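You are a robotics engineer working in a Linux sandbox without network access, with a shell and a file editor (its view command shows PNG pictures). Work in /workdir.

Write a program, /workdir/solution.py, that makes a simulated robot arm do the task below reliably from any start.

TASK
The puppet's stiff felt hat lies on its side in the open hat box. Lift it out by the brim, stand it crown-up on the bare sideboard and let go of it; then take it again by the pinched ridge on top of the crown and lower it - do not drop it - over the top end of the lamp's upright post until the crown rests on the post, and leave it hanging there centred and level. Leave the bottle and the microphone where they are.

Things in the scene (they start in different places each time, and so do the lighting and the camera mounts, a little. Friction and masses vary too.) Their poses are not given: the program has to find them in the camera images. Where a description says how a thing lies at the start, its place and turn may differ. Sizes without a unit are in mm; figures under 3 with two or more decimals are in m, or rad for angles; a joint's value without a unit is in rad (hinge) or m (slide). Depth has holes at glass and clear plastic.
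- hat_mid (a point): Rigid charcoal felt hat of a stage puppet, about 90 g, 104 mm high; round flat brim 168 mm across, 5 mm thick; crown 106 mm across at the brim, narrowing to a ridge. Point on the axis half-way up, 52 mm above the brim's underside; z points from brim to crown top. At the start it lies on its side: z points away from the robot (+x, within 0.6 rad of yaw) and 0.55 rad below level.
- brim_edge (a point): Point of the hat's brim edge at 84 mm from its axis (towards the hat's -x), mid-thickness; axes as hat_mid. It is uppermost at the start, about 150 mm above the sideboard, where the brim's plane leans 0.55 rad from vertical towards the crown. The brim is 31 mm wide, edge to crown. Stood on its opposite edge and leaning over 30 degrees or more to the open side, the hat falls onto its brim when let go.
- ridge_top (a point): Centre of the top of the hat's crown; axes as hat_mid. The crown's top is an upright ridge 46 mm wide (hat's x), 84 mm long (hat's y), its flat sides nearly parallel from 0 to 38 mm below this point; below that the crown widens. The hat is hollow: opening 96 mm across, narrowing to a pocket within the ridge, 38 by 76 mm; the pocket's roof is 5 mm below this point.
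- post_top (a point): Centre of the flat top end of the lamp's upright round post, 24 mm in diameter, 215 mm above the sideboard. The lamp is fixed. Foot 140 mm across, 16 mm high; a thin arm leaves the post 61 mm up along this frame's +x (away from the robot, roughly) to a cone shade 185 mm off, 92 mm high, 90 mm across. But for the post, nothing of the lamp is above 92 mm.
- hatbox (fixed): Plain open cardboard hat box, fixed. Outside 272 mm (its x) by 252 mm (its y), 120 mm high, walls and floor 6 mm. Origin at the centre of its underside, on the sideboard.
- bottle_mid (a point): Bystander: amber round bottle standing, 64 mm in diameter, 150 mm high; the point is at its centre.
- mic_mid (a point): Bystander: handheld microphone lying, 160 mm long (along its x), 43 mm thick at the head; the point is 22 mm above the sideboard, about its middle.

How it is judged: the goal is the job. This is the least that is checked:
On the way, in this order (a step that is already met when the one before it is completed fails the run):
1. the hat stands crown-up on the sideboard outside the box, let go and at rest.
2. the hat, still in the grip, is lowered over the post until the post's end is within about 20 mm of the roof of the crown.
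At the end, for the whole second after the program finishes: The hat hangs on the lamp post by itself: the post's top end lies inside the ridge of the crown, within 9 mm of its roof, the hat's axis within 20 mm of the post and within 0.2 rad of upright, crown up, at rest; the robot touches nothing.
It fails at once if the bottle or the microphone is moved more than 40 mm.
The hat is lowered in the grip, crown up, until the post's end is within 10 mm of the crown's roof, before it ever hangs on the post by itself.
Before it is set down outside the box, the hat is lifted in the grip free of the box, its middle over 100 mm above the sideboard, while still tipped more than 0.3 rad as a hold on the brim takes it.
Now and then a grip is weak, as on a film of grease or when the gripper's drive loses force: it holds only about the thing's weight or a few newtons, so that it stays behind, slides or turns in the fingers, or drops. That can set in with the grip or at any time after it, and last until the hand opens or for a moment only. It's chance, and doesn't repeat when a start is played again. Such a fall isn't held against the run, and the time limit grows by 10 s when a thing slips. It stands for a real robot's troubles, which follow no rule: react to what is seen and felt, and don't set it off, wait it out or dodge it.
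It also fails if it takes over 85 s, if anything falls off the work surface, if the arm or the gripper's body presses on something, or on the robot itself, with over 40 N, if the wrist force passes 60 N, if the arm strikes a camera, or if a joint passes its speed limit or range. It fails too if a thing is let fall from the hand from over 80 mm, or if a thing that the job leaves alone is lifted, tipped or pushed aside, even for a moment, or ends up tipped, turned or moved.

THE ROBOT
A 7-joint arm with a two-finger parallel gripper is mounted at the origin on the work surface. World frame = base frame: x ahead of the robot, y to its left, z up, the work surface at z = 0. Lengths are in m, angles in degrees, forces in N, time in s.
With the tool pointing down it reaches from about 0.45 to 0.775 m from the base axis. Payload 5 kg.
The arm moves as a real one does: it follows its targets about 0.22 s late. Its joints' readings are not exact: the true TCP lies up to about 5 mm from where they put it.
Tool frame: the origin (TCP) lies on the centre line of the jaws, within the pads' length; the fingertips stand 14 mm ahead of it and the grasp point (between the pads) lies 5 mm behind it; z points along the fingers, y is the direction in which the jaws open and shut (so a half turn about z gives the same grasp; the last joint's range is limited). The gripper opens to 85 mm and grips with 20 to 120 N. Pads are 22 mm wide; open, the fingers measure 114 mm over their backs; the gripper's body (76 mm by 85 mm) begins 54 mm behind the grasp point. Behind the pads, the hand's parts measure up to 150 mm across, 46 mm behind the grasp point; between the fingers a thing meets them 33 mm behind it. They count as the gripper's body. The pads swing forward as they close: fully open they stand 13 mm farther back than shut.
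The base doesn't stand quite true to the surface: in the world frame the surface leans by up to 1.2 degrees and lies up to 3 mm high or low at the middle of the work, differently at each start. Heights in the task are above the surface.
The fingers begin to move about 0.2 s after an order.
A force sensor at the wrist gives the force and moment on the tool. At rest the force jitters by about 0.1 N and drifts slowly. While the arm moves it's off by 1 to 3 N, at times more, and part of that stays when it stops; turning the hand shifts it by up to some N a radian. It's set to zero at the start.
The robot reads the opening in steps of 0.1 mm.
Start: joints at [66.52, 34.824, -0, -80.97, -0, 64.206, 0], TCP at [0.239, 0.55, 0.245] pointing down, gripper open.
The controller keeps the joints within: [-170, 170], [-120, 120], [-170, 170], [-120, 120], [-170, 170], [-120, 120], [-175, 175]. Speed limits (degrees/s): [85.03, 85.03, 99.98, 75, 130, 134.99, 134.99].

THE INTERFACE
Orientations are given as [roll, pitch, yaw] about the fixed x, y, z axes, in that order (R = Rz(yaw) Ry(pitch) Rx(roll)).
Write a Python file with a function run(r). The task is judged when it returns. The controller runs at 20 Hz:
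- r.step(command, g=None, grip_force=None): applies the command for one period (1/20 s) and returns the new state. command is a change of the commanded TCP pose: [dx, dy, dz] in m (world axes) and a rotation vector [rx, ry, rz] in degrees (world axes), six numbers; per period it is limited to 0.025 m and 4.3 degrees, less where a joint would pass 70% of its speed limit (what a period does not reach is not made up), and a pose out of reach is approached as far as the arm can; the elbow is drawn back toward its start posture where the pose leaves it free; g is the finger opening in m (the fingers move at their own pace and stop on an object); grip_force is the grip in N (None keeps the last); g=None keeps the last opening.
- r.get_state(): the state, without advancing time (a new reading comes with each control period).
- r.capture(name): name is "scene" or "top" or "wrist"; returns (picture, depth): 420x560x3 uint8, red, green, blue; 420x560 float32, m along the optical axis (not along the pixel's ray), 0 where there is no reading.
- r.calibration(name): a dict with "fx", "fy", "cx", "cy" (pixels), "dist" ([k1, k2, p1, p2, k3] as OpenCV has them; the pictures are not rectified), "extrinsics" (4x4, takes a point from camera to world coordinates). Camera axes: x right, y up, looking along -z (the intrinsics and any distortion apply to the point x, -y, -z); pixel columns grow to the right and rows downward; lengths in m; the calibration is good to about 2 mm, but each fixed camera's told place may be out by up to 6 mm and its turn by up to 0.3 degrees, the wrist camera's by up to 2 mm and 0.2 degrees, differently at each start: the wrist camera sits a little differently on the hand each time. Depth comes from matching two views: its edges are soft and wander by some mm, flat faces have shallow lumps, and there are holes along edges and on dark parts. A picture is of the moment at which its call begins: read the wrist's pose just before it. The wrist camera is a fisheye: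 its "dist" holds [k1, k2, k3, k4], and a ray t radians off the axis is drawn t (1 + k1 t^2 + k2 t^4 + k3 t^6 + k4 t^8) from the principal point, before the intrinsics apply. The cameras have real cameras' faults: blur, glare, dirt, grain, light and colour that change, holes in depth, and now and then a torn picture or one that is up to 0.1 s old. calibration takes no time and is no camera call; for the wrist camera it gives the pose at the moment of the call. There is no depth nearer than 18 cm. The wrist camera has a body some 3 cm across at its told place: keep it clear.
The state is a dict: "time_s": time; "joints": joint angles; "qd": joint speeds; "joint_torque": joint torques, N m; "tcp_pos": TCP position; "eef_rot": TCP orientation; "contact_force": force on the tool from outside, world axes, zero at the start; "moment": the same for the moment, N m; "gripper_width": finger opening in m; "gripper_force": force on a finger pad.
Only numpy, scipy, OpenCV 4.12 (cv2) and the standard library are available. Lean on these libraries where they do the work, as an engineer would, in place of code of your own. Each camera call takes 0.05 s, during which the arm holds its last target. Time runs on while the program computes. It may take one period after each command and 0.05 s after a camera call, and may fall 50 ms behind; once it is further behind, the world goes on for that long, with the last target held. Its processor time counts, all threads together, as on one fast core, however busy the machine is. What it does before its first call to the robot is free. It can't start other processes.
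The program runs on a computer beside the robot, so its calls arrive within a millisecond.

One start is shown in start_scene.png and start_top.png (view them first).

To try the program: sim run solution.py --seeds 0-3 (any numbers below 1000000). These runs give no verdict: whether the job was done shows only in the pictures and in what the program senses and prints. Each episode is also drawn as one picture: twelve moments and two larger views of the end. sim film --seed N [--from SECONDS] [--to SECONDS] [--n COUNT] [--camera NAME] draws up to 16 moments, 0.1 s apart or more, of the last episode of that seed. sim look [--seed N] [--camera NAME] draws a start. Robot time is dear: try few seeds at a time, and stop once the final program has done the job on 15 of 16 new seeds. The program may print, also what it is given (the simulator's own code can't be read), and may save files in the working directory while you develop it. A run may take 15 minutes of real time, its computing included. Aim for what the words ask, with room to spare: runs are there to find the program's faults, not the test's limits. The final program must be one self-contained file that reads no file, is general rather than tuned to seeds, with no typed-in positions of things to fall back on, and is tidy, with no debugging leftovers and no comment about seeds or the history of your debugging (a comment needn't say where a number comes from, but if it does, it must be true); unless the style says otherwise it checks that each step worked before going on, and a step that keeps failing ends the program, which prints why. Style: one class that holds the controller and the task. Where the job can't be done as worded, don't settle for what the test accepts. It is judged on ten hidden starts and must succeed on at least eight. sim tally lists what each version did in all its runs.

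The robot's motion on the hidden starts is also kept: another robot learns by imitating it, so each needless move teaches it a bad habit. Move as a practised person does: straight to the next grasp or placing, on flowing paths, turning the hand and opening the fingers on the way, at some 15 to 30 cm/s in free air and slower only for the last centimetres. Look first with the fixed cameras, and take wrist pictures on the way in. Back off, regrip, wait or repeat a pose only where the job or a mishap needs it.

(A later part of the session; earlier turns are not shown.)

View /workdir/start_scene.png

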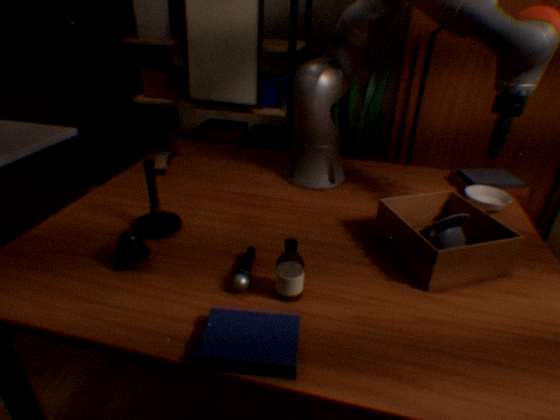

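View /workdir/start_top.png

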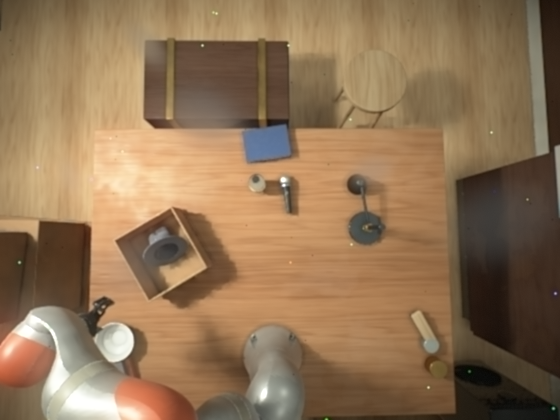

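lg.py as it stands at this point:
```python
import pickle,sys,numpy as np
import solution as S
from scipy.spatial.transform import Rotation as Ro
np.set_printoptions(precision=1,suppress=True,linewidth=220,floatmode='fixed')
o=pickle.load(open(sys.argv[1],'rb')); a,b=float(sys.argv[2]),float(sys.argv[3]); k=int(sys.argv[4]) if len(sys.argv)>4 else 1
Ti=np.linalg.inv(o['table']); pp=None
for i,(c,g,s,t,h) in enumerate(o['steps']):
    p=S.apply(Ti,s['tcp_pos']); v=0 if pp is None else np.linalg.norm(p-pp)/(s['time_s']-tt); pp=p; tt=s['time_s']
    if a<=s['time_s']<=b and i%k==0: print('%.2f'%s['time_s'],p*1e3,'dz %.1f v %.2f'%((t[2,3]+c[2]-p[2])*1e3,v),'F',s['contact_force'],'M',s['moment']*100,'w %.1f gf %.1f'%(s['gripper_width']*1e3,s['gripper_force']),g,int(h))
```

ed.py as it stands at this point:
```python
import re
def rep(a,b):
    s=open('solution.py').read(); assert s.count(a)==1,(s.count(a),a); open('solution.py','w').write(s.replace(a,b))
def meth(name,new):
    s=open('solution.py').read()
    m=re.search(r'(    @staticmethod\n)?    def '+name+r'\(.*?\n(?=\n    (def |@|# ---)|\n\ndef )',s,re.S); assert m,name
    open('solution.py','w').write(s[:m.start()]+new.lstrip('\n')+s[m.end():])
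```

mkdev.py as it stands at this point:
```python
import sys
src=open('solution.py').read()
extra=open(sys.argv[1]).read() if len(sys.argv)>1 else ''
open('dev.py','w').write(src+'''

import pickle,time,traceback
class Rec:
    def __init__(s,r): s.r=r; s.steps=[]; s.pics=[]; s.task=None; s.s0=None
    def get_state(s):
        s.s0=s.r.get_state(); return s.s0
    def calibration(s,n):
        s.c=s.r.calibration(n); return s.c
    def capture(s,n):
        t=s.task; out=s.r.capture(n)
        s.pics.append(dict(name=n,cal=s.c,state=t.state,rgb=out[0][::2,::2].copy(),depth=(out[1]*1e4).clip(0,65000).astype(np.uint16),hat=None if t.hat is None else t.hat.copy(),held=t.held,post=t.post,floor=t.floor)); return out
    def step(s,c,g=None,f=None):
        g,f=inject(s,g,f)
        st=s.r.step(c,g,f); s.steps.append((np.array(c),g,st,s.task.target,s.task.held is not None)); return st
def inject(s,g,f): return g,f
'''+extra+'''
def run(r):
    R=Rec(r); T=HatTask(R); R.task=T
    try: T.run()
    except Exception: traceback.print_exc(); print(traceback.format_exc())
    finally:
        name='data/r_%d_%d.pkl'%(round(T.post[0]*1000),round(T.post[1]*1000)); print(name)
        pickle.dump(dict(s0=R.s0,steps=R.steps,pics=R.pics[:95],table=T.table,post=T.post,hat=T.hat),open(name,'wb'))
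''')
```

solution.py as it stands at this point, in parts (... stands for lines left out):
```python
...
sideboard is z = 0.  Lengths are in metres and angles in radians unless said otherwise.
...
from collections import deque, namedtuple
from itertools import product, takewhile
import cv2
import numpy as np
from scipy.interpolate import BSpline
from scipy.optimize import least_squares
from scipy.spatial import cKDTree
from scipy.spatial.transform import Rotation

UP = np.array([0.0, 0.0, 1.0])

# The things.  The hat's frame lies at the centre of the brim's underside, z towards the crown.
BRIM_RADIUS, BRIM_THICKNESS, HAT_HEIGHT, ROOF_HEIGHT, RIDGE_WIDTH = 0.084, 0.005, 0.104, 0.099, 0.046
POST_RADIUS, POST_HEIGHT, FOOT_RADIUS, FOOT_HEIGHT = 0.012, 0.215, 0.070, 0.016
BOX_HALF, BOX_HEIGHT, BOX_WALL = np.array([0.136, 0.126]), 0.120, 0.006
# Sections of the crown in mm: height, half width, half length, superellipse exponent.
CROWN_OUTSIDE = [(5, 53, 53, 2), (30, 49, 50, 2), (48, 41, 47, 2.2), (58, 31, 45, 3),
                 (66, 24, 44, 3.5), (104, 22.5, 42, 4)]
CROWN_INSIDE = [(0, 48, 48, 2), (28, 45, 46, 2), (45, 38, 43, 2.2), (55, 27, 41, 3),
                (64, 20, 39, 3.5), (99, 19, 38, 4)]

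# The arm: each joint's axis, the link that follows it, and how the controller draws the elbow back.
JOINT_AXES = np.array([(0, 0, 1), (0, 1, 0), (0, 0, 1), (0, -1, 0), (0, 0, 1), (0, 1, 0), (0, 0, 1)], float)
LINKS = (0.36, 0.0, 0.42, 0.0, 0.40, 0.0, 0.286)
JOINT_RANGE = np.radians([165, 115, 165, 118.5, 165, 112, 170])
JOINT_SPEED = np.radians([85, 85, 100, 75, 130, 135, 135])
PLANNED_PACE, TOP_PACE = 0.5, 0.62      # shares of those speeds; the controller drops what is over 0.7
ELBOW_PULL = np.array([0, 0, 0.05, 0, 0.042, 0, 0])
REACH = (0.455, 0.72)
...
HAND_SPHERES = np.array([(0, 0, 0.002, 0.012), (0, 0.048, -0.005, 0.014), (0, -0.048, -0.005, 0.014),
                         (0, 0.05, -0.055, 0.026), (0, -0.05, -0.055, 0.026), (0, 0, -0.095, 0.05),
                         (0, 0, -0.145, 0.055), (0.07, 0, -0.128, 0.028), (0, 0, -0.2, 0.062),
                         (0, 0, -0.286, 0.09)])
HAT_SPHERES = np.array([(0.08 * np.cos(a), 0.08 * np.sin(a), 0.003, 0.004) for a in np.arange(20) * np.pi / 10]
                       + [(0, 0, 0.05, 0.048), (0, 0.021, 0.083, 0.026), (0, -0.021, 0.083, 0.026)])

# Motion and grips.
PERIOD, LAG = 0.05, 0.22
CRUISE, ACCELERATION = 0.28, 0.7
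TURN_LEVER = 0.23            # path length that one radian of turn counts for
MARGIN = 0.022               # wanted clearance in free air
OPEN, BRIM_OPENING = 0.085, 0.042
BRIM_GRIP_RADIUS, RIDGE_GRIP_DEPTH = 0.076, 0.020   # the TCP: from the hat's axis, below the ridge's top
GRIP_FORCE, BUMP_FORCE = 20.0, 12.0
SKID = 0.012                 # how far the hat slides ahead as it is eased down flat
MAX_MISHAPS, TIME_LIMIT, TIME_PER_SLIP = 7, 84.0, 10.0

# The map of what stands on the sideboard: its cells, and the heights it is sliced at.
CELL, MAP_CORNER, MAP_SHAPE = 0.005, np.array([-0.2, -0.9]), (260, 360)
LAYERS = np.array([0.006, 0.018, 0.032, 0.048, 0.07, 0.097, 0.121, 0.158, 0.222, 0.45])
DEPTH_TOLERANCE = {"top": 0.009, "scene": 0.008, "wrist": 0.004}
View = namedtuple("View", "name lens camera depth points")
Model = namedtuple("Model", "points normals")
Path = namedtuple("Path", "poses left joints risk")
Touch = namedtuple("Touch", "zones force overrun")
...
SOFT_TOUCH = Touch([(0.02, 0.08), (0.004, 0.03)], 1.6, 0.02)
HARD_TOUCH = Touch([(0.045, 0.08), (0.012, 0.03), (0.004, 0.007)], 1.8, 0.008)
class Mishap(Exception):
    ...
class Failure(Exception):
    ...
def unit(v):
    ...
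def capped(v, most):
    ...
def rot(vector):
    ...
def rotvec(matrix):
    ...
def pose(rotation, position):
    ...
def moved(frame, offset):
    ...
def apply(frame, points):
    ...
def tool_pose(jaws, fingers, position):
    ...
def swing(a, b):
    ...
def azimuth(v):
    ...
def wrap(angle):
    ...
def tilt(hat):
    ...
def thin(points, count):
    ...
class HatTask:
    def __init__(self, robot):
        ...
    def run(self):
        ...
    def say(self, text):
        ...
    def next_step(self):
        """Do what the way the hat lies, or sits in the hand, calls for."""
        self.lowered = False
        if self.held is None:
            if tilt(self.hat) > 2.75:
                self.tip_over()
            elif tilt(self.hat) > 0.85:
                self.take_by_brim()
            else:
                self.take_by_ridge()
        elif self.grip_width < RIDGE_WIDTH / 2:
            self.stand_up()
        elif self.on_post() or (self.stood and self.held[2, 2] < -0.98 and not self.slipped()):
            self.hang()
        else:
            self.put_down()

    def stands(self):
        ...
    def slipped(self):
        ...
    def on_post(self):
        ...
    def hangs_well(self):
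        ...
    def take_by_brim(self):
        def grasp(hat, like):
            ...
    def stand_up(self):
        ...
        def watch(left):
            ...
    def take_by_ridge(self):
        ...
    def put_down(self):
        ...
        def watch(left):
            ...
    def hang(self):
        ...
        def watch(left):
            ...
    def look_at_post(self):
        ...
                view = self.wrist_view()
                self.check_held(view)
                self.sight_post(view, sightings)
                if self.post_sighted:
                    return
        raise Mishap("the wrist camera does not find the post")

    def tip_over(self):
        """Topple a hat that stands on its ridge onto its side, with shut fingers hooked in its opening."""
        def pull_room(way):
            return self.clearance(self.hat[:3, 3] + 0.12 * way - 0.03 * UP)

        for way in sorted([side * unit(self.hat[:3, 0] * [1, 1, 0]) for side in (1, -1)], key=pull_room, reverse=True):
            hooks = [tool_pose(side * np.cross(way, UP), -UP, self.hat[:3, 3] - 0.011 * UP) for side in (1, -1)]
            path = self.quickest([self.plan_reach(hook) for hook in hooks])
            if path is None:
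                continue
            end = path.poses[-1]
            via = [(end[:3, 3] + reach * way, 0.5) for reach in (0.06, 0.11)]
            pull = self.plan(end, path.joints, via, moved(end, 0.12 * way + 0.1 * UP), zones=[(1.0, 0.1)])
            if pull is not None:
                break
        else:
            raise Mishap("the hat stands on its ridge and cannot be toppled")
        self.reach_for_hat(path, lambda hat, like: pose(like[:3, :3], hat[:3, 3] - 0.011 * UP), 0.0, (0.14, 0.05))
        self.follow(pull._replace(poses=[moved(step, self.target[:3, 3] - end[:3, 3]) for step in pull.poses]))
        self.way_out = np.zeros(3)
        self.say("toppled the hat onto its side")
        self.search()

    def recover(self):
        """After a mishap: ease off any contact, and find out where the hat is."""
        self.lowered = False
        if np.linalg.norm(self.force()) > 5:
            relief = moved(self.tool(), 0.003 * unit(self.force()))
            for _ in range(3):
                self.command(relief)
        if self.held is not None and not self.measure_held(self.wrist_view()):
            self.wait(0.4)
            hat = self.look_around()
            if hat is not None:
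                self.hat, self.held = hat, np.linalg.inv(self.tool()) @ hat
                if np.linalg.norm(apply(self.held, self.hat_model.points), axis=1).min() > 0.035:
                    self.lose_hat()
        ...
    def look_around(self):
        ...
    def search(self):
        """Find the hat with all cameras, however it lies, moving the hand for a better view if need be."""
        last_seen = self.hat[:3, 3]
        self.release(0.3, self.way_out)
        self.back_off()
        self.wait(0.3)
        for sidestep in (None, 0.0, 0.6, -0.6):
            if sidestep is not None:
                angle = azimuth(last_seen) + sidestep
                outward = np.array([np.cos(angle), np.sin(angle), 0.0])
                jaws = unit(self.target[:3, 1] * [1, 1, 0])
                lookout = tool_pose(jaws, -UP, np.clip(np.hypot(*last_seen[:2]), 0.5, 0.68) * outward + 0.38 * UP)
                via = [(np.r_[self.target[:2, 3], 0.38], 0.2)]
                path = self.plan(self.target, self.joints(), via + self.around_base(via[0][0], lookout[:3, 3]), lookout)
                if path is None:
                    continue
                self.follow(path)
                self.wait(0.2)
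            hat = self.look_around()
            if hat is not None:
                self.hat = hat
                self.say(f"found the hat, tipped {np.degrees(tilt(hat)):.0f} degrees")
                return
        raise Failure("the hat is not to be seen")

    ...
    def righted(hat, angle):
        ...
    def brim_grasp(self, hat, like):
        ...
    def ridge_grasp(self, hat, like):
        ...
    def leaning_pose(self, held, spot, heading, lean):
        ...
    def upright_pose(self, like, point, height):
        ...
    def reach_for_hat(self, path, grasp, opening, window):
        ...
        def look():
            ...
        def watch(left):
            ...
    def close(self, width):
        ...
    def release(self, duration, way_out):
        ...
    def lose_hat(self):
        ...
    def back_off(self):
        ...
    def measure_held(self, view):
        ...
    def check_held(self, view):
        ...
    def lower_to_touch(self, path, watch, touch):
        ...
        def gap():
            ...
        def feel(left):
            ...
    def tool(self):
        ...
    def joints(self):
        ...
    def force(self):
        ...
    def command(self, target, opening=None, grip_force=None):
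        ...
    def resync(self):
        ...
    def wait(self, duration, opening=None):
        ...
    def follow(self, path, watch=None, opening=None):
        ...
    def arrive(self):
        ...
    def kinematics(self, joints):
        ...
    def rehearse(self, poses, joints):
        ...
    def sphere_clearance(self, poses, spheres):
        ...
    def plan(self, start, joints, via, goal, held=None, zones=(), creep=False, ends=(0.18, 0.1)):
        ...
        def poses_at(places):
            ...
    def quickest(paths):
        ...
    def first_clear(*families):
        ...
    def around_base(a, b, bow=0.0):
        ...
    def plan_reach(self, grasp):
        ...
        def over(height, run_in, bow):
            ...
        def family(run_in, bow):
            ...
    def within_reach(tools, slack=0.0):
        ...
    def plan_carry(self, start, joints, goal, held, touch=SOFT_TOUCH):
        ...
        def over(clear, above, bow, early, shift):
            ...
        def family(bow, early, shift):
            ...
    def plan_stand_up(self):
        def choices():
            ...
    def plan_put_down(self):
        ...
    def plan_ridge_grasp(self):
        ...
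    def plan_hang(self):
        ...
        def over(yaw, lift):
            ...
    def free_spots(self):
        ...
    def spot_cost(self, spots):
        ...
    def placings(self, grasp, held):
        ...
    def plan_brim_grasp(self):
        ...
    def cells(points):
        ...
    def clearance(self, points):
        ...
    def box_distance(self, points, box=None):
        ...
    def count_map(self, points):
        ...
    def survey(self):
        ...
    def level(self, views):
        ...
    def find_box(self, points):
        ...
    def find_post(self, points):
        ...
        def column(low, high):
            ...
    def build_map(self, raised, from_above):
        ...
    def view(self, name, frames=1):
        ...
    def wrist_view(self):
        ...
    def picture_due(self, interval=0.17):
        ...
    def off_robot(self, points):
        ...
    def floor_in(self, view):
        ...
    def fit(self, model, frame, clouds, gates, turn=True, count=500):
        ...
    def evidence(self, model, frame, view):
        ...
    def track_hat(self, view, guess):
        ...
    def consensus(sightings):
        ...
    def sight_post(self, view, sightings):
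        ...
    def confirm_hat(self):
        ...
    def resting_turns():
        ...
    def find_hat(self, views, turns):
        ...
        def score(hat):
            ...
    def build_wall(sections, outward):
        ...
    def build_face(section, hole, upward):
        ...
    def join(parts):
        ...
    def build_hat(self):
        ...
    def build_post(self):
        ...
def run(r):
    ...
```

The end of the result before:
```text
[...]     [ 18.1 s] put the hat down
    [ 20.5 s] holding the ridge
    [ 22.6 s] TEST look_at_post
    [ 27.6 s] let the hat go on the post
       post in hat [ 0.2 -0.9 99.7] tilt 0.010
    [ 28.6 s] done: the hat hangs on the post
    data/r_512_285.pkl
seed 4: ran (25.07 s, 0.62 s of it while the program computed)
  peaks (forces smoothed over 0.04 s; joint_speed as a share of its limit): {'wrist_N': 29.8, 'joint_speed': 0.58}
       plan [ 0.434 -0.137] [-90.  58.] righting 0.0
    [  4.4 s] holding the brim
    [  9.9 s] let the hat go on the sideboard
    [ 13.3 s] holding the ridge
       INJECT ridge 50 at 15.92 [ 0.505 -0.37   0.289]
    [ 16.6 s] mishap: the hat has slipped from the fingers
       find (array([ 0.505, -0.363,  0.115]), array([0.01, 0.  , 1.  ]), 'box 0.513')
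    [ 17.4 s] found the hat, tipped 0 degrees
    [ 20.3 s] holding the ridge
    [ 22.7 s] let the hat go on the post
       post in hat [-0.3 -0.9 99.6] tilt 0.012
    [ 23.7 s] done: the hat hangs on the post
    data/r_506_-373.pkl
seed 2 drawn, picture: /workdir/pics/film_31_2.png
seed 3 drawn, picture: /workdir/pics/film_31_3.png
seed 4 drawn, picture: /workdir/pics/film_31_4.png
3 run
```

```bash
cd /workdir; export OMP_NUM_THREADS=1 OPENBLAS_NUM_THREADS=1; python3 lg.py data/r_506_-373.pkl 20.2 22.6 2; cat > e9.py <<'E'
from ed import *
meth('tip_over','''
    def tip_over(self):
        """Topple a hat that stands on its ridge onto its side, by pressing its brim down with shut fingers."""
        def above_brim(hat, like):
            return pose(like[:3, :3], hat[:3, 3] + 0.072 * way + (FINGERTIPS + 0.006) * UP)

        def press(start, joints):
            """The fingertips follow the brim as the hat rocks on the edge of its ridge, then rise clear."""
            arm = (0.072 - RIDGE_WIDTH / 2) * way + HAT_HEIGHT * UP
            pivot = start[:3, 3] - 0.006 * UP - arm
            arc = [pivot + rot(angle * np.cross(UP, way)) @ arm for angle in (0.0, 0.3, 0.6, 0.65)]
            goal = pose(start[:3, :3], arc[-1] + 0.01 * way + 0.14 * UP)
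            via = [(point, 0.5) for point in arc + [arc[-1] + 0.01 * way + 0.03 * UP]]
            return self.plan(start, joints, via, goal, zones=[(1.0, 0.1)])

        ways = [side * unit(self.hat[:3, 0] * [1, 1, 0]) for side in (1, -1)]
        for way in sorted(ways, key=lambda v: -self.clearance(self.hat[:3, 3] + 0.12 * v - 0.03 * UP)):
            likes = [tool_pose(side * np.cross(way, UP), -UP, 0) for side in (1, -1)]
            path = self.quickest([self.plan_reach(above_brim(self.hat, like)) for like in likes])
            if path is not None and press(path.poses[-1], path.joints) is not None:
                break
        else:
            raise Mishap("the hat stands on its ridge and cannot be reached")
        self.reach_for_hat(path, above_brim, 0.0, (0.14, 0.05))
        path = press(self.target, self.joints())
        if path is not None:
            self.follow(path)
            self.way_out = np.zeros(3)
        self.search()
        if tilt(self.hat) > UPSIDE_DOWN:
            raise Mishap("the hat did not topple")
''')
rep("if tilt(self.hat) > 2.75:","if tilt(self.hat) > UPSIDE_DOWN:")
rep("elif tilt(self.hat) > 0.85:","elif tilt(self.hat) > ON_ITS_SIDE:")
rep("OPEN, BRIM_OPENING = 0.085, 0.042","OPEN, BRIM_OPENING, FINGERTIPS = 0.085, 0.042, 0.014")
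rep("# Sections of the crown","ON_ITS_SIDE, UPSIDE_DOWN = 0.85, 2.75      # tilts of the hat from crown-up\n# Sections of the crown")
rep("""            raise Mishap("the hat stands on its ridge and cannot be reached")""","""            raise Mishap("the hat stands on its ridge, out of reach")""")
rep("""        self.release(0.3, self.way_out)
        self.back_off()
        self.wait(0.3)
""","""        self.release(0.3, self.way_out)
        self.back_off()
        self.wait(0.4)
""")
E
python3 e9.py; sed -i 's/^_su=/MAX_MISHAPS=2\n_su=/' inj.py; python3 mkdev.py inj.py; sim run dev.py --seeds 2 | grep -v -E "printed"
```

```text
20.27 [ 506.2 -366.7  199.2] dz 2.9 v 0.01 F [ 0.1  0.9 -0.9] M [ 3.9 -0.4 -1.3] w 46.7 gf 20.6 None 0
20.38 [ 506.2 -366.7  200.5] dz 4.9 v 0.01 F [ 0.3  0.6 -1.3] M [ 3.2 -1.4 -1.3] w 46.7 gf 20.6 None 1
20.48 [ 506.1 -366.8  202.6] dz 12.6 v 0.03 F [ 0.1  1.2 -1.7] M [ 4.5 -1.6 -0.8] w 46.7 gf 20.7 None 1
20.57 [ 506.1 -367.6  207.8] dz 20.0 v 0.06 F [ 0.1  0.4 -2.0] M [ 3.8 -1.9 -0.7] w 46.7 gf 20.7 None 1
20.68 [ 506.2 -369.0  216.7] dz 20.0 v 0.10 F [-0.3  0.6 -0.9] M [ 2.0 -0.6 -0.8] w 46.7 gf 20.7 None 1
20.77 [ 506.3 -370.5  226.2] dz 8.8 v 0.09 F [ 0.2  0.5 -0.6] M [ 2.2 -1.9 -0.7] w 46.7 gf 20.7 None 1
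20.88 [ 506.4 -371.7  232.0] dz -4.8 v 0.04 F [0.2 0.5 0.6] M [-0.0 -2.7 -1.1] w 46.7 gf 20.7 None 1
21.02 [ 506.3 -372.4  228.9] dz -9.6 v 0.03 F [-0.6  0.8 -1.3] M [ 2.1 -1.6 -0.9] w 46.7 gf 20.7 None 1
21.12 [ 506.2 -372.4  224.6] dz -11.9 v 0.05 F [-0.3  1.0 -0.6] M [ 2.1 -1.6 -1.3] w 46.7 gf 20.7 None 1
21.23 [ 505.9 -372.2  219.0] dz -9.7 v 0.06 F [ 0.4  0.6 -1.2] M [-0.0 -2.4 -0.4] w 46.7 gf 20.7 None 1
21.32 [ 505.5 -371.8  214.1] dz -7.7 v 0.05 F [ 0.3  0.6 -1.3] M [ 1.4 -2.0 -0.9] w 46.7 gf 20.7 None 1
21.43 [ 505.2 -371.5  210.2] dz -6.5 v 0.04 F [ 0.2  1.0 -1.2] M [ 0.5 -2.2 -0.5] w 46.7 gf 20.7 None 1
21.52 [ 505.0 -371.3  206.9] dz -4.2 v 0.03 F [-0.1  0.9 -1.2] M [ 1.0 -1.5 -1.2] w 46.7 gf 20.7 None 1
21.62 [ 504.9 -371.2  204.6] dz -2.6 v 0.02 F [ 0.2  0.8 -1.0] M [ 1.0 -2.2 -0.9] w 46.7 gf 20.7 None 1
21.73 [ 504.8 -371.1  203.2] dz -1.9 v 0.01 F [ 0.1  0.8 -0.8] M [ 0.0 -1.5 -0.2] w 46.7 gf 20.7 None 1
21.82 [ 504.8 -371.1  202.2] dz -1.6 v 0.01 F [ 0.1  0.8 -0.8] M [ 0.3 -1.6 -0.4] w 46.7 gf 20.7 None 1
21.93 [ 504.8 -371.1  201.4] dz -1.5 v 0.01 F [-0.1  0.8 -0.7] M [ 0.3 -1.4 -0.4] w 46.7 gf 20.7 None 1
22.02 [ 504.8 -371.0  200.7] dz -1.4 v 0.01 F [ 0.2  1.2 -0.7] M [ 0.6 -2.5 -1.0] w 46.7 gf 20.7 None 1
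22.12 [ 504.8 -371.0  200.0] dz -1.4 v 0.01 F [ 0.3  0.8 -1.0] M [ 0.4 -2.0 -1.3] w 46.7 gf 20.7 None 1
22.23 [ 504.8 -371.0  199.3] dz -1.4 v 0.01 F [ 0.4  1.0 -0.9] M [-0.1 -2.9 -0.4] w 46.7 gf 20.7 None 1
22.32 [ 504.8 -371.1  198.7] dz -1.5 v 0.01 F [-0.8  2.0  6.6] M [19.2 18.4 -0.9] w 46.7 gf 21.5 None 1
22.43 [ 504.8 -371.1  198.5] dz 0.6 v 0.00 F [-2.1  3.0 10.9] M [39.6 47.8 -0.7] w 46.7 gf 21.9 None 1
22.52 [ 504.8 -371.1  198.8] dz 0.4 v 0.00 F [ 0.0  1.1 -0.1] M [ 2.5 -0.4 -1.0] w 46.7 gf 20.8 0.085 0
seed 2: ran (37.28 s, 1.33 s of it while the program computed)
  peaks (forces smoothed over 0.04 s; joint_speed as a share of its limit): {'wrist_N': 14.85, 'joint_speed': 0.51}
       plan [ 0.451 -0.059] [-90.  52.] righting 0.0
    [  4.5 s] holding the brim
    [  9.8 s] mishap: TEST stood on ridge
       find (array([ 0.45 , -0.024,  0.103]), array([-0., -0., -1.]), 'box 0.188')
    [ 11.6 s] found the hat, tipped 180 degrees
       find (array([ 0.428, -0.126,  0.074]), array([ 0.2 ,  0.83, -0.52]), 'box 0.292')
    [ 18.3 s] found the hat, tipped 122 degrees
       plan [ 0.451 -0.059] [60. 58.] righting 0.0
    [ 22.7 s] holding the brim
    [ 26.7 s] let the hat go on the sideboard
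    [ 30.0 s] holding the ridge
    [ 34.9 s] let the hat go on the post
       post in hat [ 0.8 -0.4 99.3] tilt 0.011
    [ 35.9 s] done: the hat hangs on the post
    data/r_538_-280.pkl
seed 2 drawn, picture: /workdir/pics/film_32_2.png
1 run
```

```bash
cd /workdir; export OMP_NUM_THREADS=1 OPENBLAS_NUM_THREADS=1; python3 lg.py data/r_506_-373.pkl 15.9 17.3; for f in data/r_549_-283.pkl data/r_568_-346.pkl data/r_604_320.pkl data/r_549_350.pkl data/r_594_378.pkl data/r_480_235.pkl; do python3 trk.py $f | cut -c1-175 | awk '{ $4=$4; print }' | sed -E 's/\[[^]]*\] \[[^]]*\] yaw [^ ]* //' | tr '\n' ';'; echo; echo; done
```

```text
15.92 [ 505.1 -370.1  289.0] dz -30.5 v 0.15 F [ 0.4  0.4 -1.4] M [-0.3 -1.5 -0.0] w 46.6 gf 20.7 None 1
15.97 [ 505.2 -370.4  281.6] dz -29.5 v 0.15 F [-0.2  0.9 -1.7] M [-0.0 -0.8 -1.1] w 46.6 gf 20.7 0.052585 1
16.02 [ 505.3 -370.6  274.3] dz -27.4 v 0.15 F [-0.3 -0.1 -1.6] M [-1.1 -1.4 -0.8] w 46.6 gf 20.7 None 1
16.12 [ 505.2 -370.7  261.0] dz -18.3 v 0.13 F [ 0.6  0.9 -2.8] M [ 0.6 -1.5 -0.7] w 46.6 gf 20.7 None 1
16.17 [ 505.2 -370.7  256.0] dz -17.3 v 0.10 F [-0.3  0.8 -0.3] M [ 0.2  0.2 -0.7] w 51.8 gf 0.0 None 1
16.27 [ 505.2 -370.9  247.7] dz -11.7 v 0.08 F [-0.0  0.3 -1.0] M [-0.3 -1.3 -0.7] w 52.6 gf 0.0 None 1
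16.32 [ 505.2 -370.9  244.5] dz -11.0 v 0.06 F [ 0.2  0.4 -0.3] M [-0.6 -1.1 -0.3] w 52.6 gf 0.0 0.0 1
16.42 [ 505.2 -371.0  239.2] dz -7.3 v 0.05 F [-0.1  0.9 -0.1] M [-0.3 -0.8 -0.9] w 52.6 gf 0.0 None 1
16.47 [ 505.2 -371.0  237.2] dz -6.5 v 0.04 F [-0.1  0.7  0.2] M [ 0.1 -0.8 -0.8] w 52.6 gf 0.0 None 1
16.52 [ 505.3 -371.1  235.5] dz -5.9 v 0.03 F [ 0.1  0.7 -0.1] M [ 1.1 -1.4 -0.7] w 46.7 gf 0.0 None 1
16.62 [ 505.5 -371.1  232.6] dz -3.8 v 0.03 F [ 0.2 -2.9  5.6] M [-96.1   5.1   0.6] w 31.8 gf 4.3 None 1
16.67 [ 505.8 -371.5  232.2] dz 3.1 v 0.01 F [ 2.1 -7.6 23.0] M [-25.6  -5.5   3.6] w 24.4 gf 10.6 None 0
16.72 [ 506.2 -371.5  232.3] dz 3.0 v 0.01 F [-0.2 -6.1 29.7] M [-165.4   40.4    1.6] w 16.8 gf 15.5 None 0
16.77 [ 506.1 -372.0  232.8] dz 2.5 v 0.01 F [ 0.2 -3.2 10.3] M [-127.0   14.6    1.5] w 9.3 gf 5.1 None 0
16.82 [ 505.9 -372.1  233.2] dz 2.0 v 0.01 F [-0.1  0.5  1.0] M [-7.1 -2.1 -0.6] w 1.8 gf 0.4 0.085 0
16.87 [ 505.7 -372.1  233.7] dz 1.6 v 0.01 F [ 0.1  0.8 -0.1] M [-0.6 -1.1 -0.3] w 0.0 gf 0.0 0.085 0
16.92 [ 505.6 -372.2  234.2] dz 1.1 v 0.01 F [0.2 0.5 0.1] M [ 0.0 -0.7 -0.8] w 0.0 gf 0.0 0.085 0
16.97 [ 505.6 -372.3  234.5] dz 0.7 v 0.01 F [-0.1  0.7  0.2] M [-0.1 -0.3 -0.6] w 0.0 gf 0.0 0.085 0
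17.02 [ 505.6 -372.4  234.8] dz 0.5 v 0.01 F [0.1 0.7 0.0] M [ 0.0 -0.7 -0.3] w 5.9 gf 0.0 0.085 0
17.07 [ 505.6 -372.5  235.0] dz 0.3 v 0.00 F [0.0 0.8 0.1] M [-0.1 -0.3 -1.4] w 13.3 gf 0.0 0.085 0
17.12 [ 505.6 -372.5  235.1] dz 0.2 v 0.00 F [-0.3  0.7  0.2] M [ 0.3 -0.4 -0.4] w 20.8 gf 0.0 None 0
17.17 [ 505.6 -372.5  235.1] dz 0.1 v 0.00 F [-0.1  0.8  0.2] M [-0.2 -0.6 -1.5] w 28.3 gf 0.0 None 0
17.22 [ 505.6 -372.5  235.2] dz 0.1 v 0.00 F [-0.1  0.7  0.2] M [ 0.1 -1.1 -0.5] w 35.8 gf 0.0 None 0
17.27 [ 505.6 -372.5  235.2] dz 0.0 v 0.00 F [-0.2  0.6 -0.0] M [ 0.3 -0.7 -0.6] w 43.2 gf 0.0 None 0
survey hat [356.1 269.8 80.3] [ 48.6 2.0 -30.3] post [ 551.2 -279.5 215.0];2.08 free ok ev 164 11 floor 2.7 22ms;2.27 free ok ev 184 12 floor 2.2 19ms;6.33 held ok ev 147 12 floor 2.9 19ms;6.88 held ok ev 146 11 floor 1.9 18ms;8.07 held ok ev 143 14 floor 1.2 19ms;9.78 free ok ev 414 2 floor 2.5 19ms;9.97 free ok ev 298 2 floor 2.6 20ms;12.28 held ok ev 132 3 floor 2.5 | d 249 19ms;12.97 held ok ev 133 2 floor 3.0 | d 234 post [ 549.1 -282.8 218.0] 42 0 1 21ms;13.18 held ok ev 131 5 floor 2.8 | d 202 post [ 549.0 -282.9 217.8] 80 0 1 23ms;13.88 held ok ev 134 5 floor 2.7 | d 67 18ms;14.57 held ok ev 141 2 floor 2.5 | d 1 18ms;17.48 free ok ev 268 2 floor 2.5 19ms;17.68 free ok ev 274 2 floor 2.5 19ms;

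survey hat [472.8 242.1 81.1] [ 46.7 13.3 -30.4] post [ 563.9 -341.4 215.0];2.69 free ok ev 184 12 floor -3.8 22ms;2.89 free ok ev 199 12 floor -3.9 19ms;7.59 held ok ev 150 11 floor -0.5 19ms;8.14 held ok ev 148 10 floor -1.2 17ms;9.29 held ok ev 148 10 floor -1.5 18ms;11.14 free ok ev 413 2 floor -1.4 20ms;11.34 free ok ev 304 2 floor -1.5 19ms;13.69 held ok ev 132 3 floor -1.7 | d 242 19ms;14.09 held ok ev 131 2 floor -1.5 | d 220 18ms;14.29 held ok ev 129 3 floor -1.3 | d 201 19ms;14.49 held ok ev 129 1 floor -1.4 | d 177 post [ 567.6 -345.8 214.7] 58 0 1 23ms;14.69 held ok ev 131 1 floor -1.3 | d 147 post [ 567.3 -346.0 214.5] 53 2 1 23ms;15.39 held ok ev 131 1 floor -1.0 | d 21 18ms;16.09 held ok ev 127 3 floor -0.9 | d 2 20ms;18.69 free ok ev 265 0 floor -1.0 19ms;18.89 free ok ev 271 1 floor -1.0 20ms;

survey hat [ 405.5 -373.7 79.4] [ 44.8 -19.3 -30.1] post [598.6 325.2 215.0];4.62 free ok ev 112 9 floor 4.1 20ms;4.83 free ok ev 174 15 floor 4.1 17ms;9.97 held ok ev 162 12 floor 5.2 18ms;10.53 held ok ev 159 11 floor 4.2 17ms;11.97 held ok ev 154 12 floor 3.4 16ms;14.07 free ok ev 360 2 floor 5.6 18ms;14.28 free ok ev 286 2 floor 5.6 18ms;16.57 held ok ev 119 2 floor 5.4 | d 455 17ms;17.23 held ok ev 124 1 floor 5.5 | d 443 18ms;17.93 held ok ev 126 4 floor 5.4 | d 280 18ms;18.12 held ok ev 125 1 floor 5.3 | d 231 post [603.7 320.0 220.3] 57 0 1 22ms;18.32 held ok ev 129 2 floor 5.2 | d 194 post [603.9 320.0 220.5] 80 0 1 22ms;18.98 held ok ev 125 2 floor 5.4 | d 67 18ms;19.68 held ok ev 128 2 floor 5.4 | d 1 18ms;22.48 free ok ev 257 2 floor 5.4 18ms;22.68 free ok ev 261 2 floor 5.4 18ms;

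survey hat [ 467.4 -156.3 79.5] [ 48.9 7.1 -29.0] post [542.6 352.4 215.0];3.49 free BAD ev 68 9 floor -1.6 16ms;3.69 free ok ev 168 11 floor -1.7 15ms;3.89 free ok ev 200 14 floor -2.0 16ms;8.54 held ok ev 145 12 floor -0.3 16ms;9.09 held ok ev 147 10 floor -1.1 15ms;10.39 held ok ev 142 10 floor -1.8 15ms;12.34 free ok ev 406 2 floor -0.1 16ms;12.54 free ok ev 301 0 floor -0.0 16ms;14.84 held ok ev 130 1 floor -0.1 | d 206 16ms;15.24 held ok ev 128 3 floor -0.1 | d 205 16ms;15.44 held ok ev 129 2 floor -0.1 | d 195 16ms;15.64 held ok ev 133 2 floor -0.2 | d 173 16ms;15.84 held ok ev 132 2 floor -0.1 | d 143 post [549.3 349.6 214.9] 9 0 1 19ms;16.04 held ok ev 130 3 floor -0.0 | d 110 post [548.9 350.4 215.1] 9 0 1 20ms;16.69 held ok ev 131 3 floor 0.1 | d 8 16ms;17.39 held ok ev 133 3 floor 0.2 | d 2 16ms;19.79 free ok ev 266 1 floor 0.1 16ms;19.99 free ok ev 274 2 floor 0.1 16ms;

survey hat [ 339.1 -292.7 81.0] [ 43.5 -21.3 -30.5] post [587.0 378.6 215.0];4.29 free ok ev 107 8 floor -3.7 20ms;4.49 free ok ev 184 11 floor -3.9 19ms;9.24 held ok ev 132 12 floor -0.5 18ms;9.79 held ok ev 130 11 floor -0.7 18ms;11.04 held ok ev 132 11 floor -1.1 16ms;13.19 free ok ev 384 3 floor -0.9 20ms;13.39 free ok ev 284 1 floor -1.2 19ms;15.69 held ok ev 119 2 floor -1.3 | d 272 19ms;16.39 held ok ev 120 5 floor -1.6 | d 258 18ms;16.59 held ok ev 129 1 floor -1.7 | d 223 19ms;16.79 held ok ev 123 2 floor -1.7 | d 189 18ms;16.99 held ok ev 122 2 floor -1.6 | d 156 post [594.0 377.5 214.4] 26 0 1 22ms;17.19 held ok ev 121 2 floor -1.4 | d 124 post [593.6 377.6 214.3] 10 0 1 22ms;17.89 held ok ev 125 2 floor -1.0 | d 7 19ms;18.59 held ok ev 127 3 floor -0.9 | d 2 19ms;21.04 free ok ev 251 3 floor -1.0 19ms;21.24 free ok ev 263 3 floor -1.0 18ms;

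survey hat [ 599.7 -258.6 79.9] [ 41.3 26.4 -29.7] post [479.5 236.2 215.0];4.85 free ok ev 229 3 floor 4.0 21ms;5.05 free ok ev 232 2 floor 3.9 18ms;9.30 held ok ev 130 12 floor 3.7 18ms;9.85 held ok ev 128 10 floor 3.3 18ms;11.00 held ok ev 127 0 floor 3.7 18ms;12.70 free ok ev 396 0 floor 3.9 19ms;12.90 free ok ev 275 0 floor 4.0 19ms;15.20 held ok ev 134 5 floor 3.9 | d 207 18ms;15.60 held ok ev 134 5 floor 3.9 | d 201 post [479.6 235.2 218.9] 23 0 1 22ms;15.80 held ok ev 131 6 floor 3.8 | d 188 post [479.7 235.3 218.8] 67 0 1 22ms;16.50 held ok ev 130 4 floor 3.3 | d 66 18ms;17.20 held ok ev 131 6 floor 3.2 | d 1 18ms;20.05 free ok ev 280 5 floor 3.1 19ms;20.25 free ok ev 284 4 floor 3.1 18ms;
```

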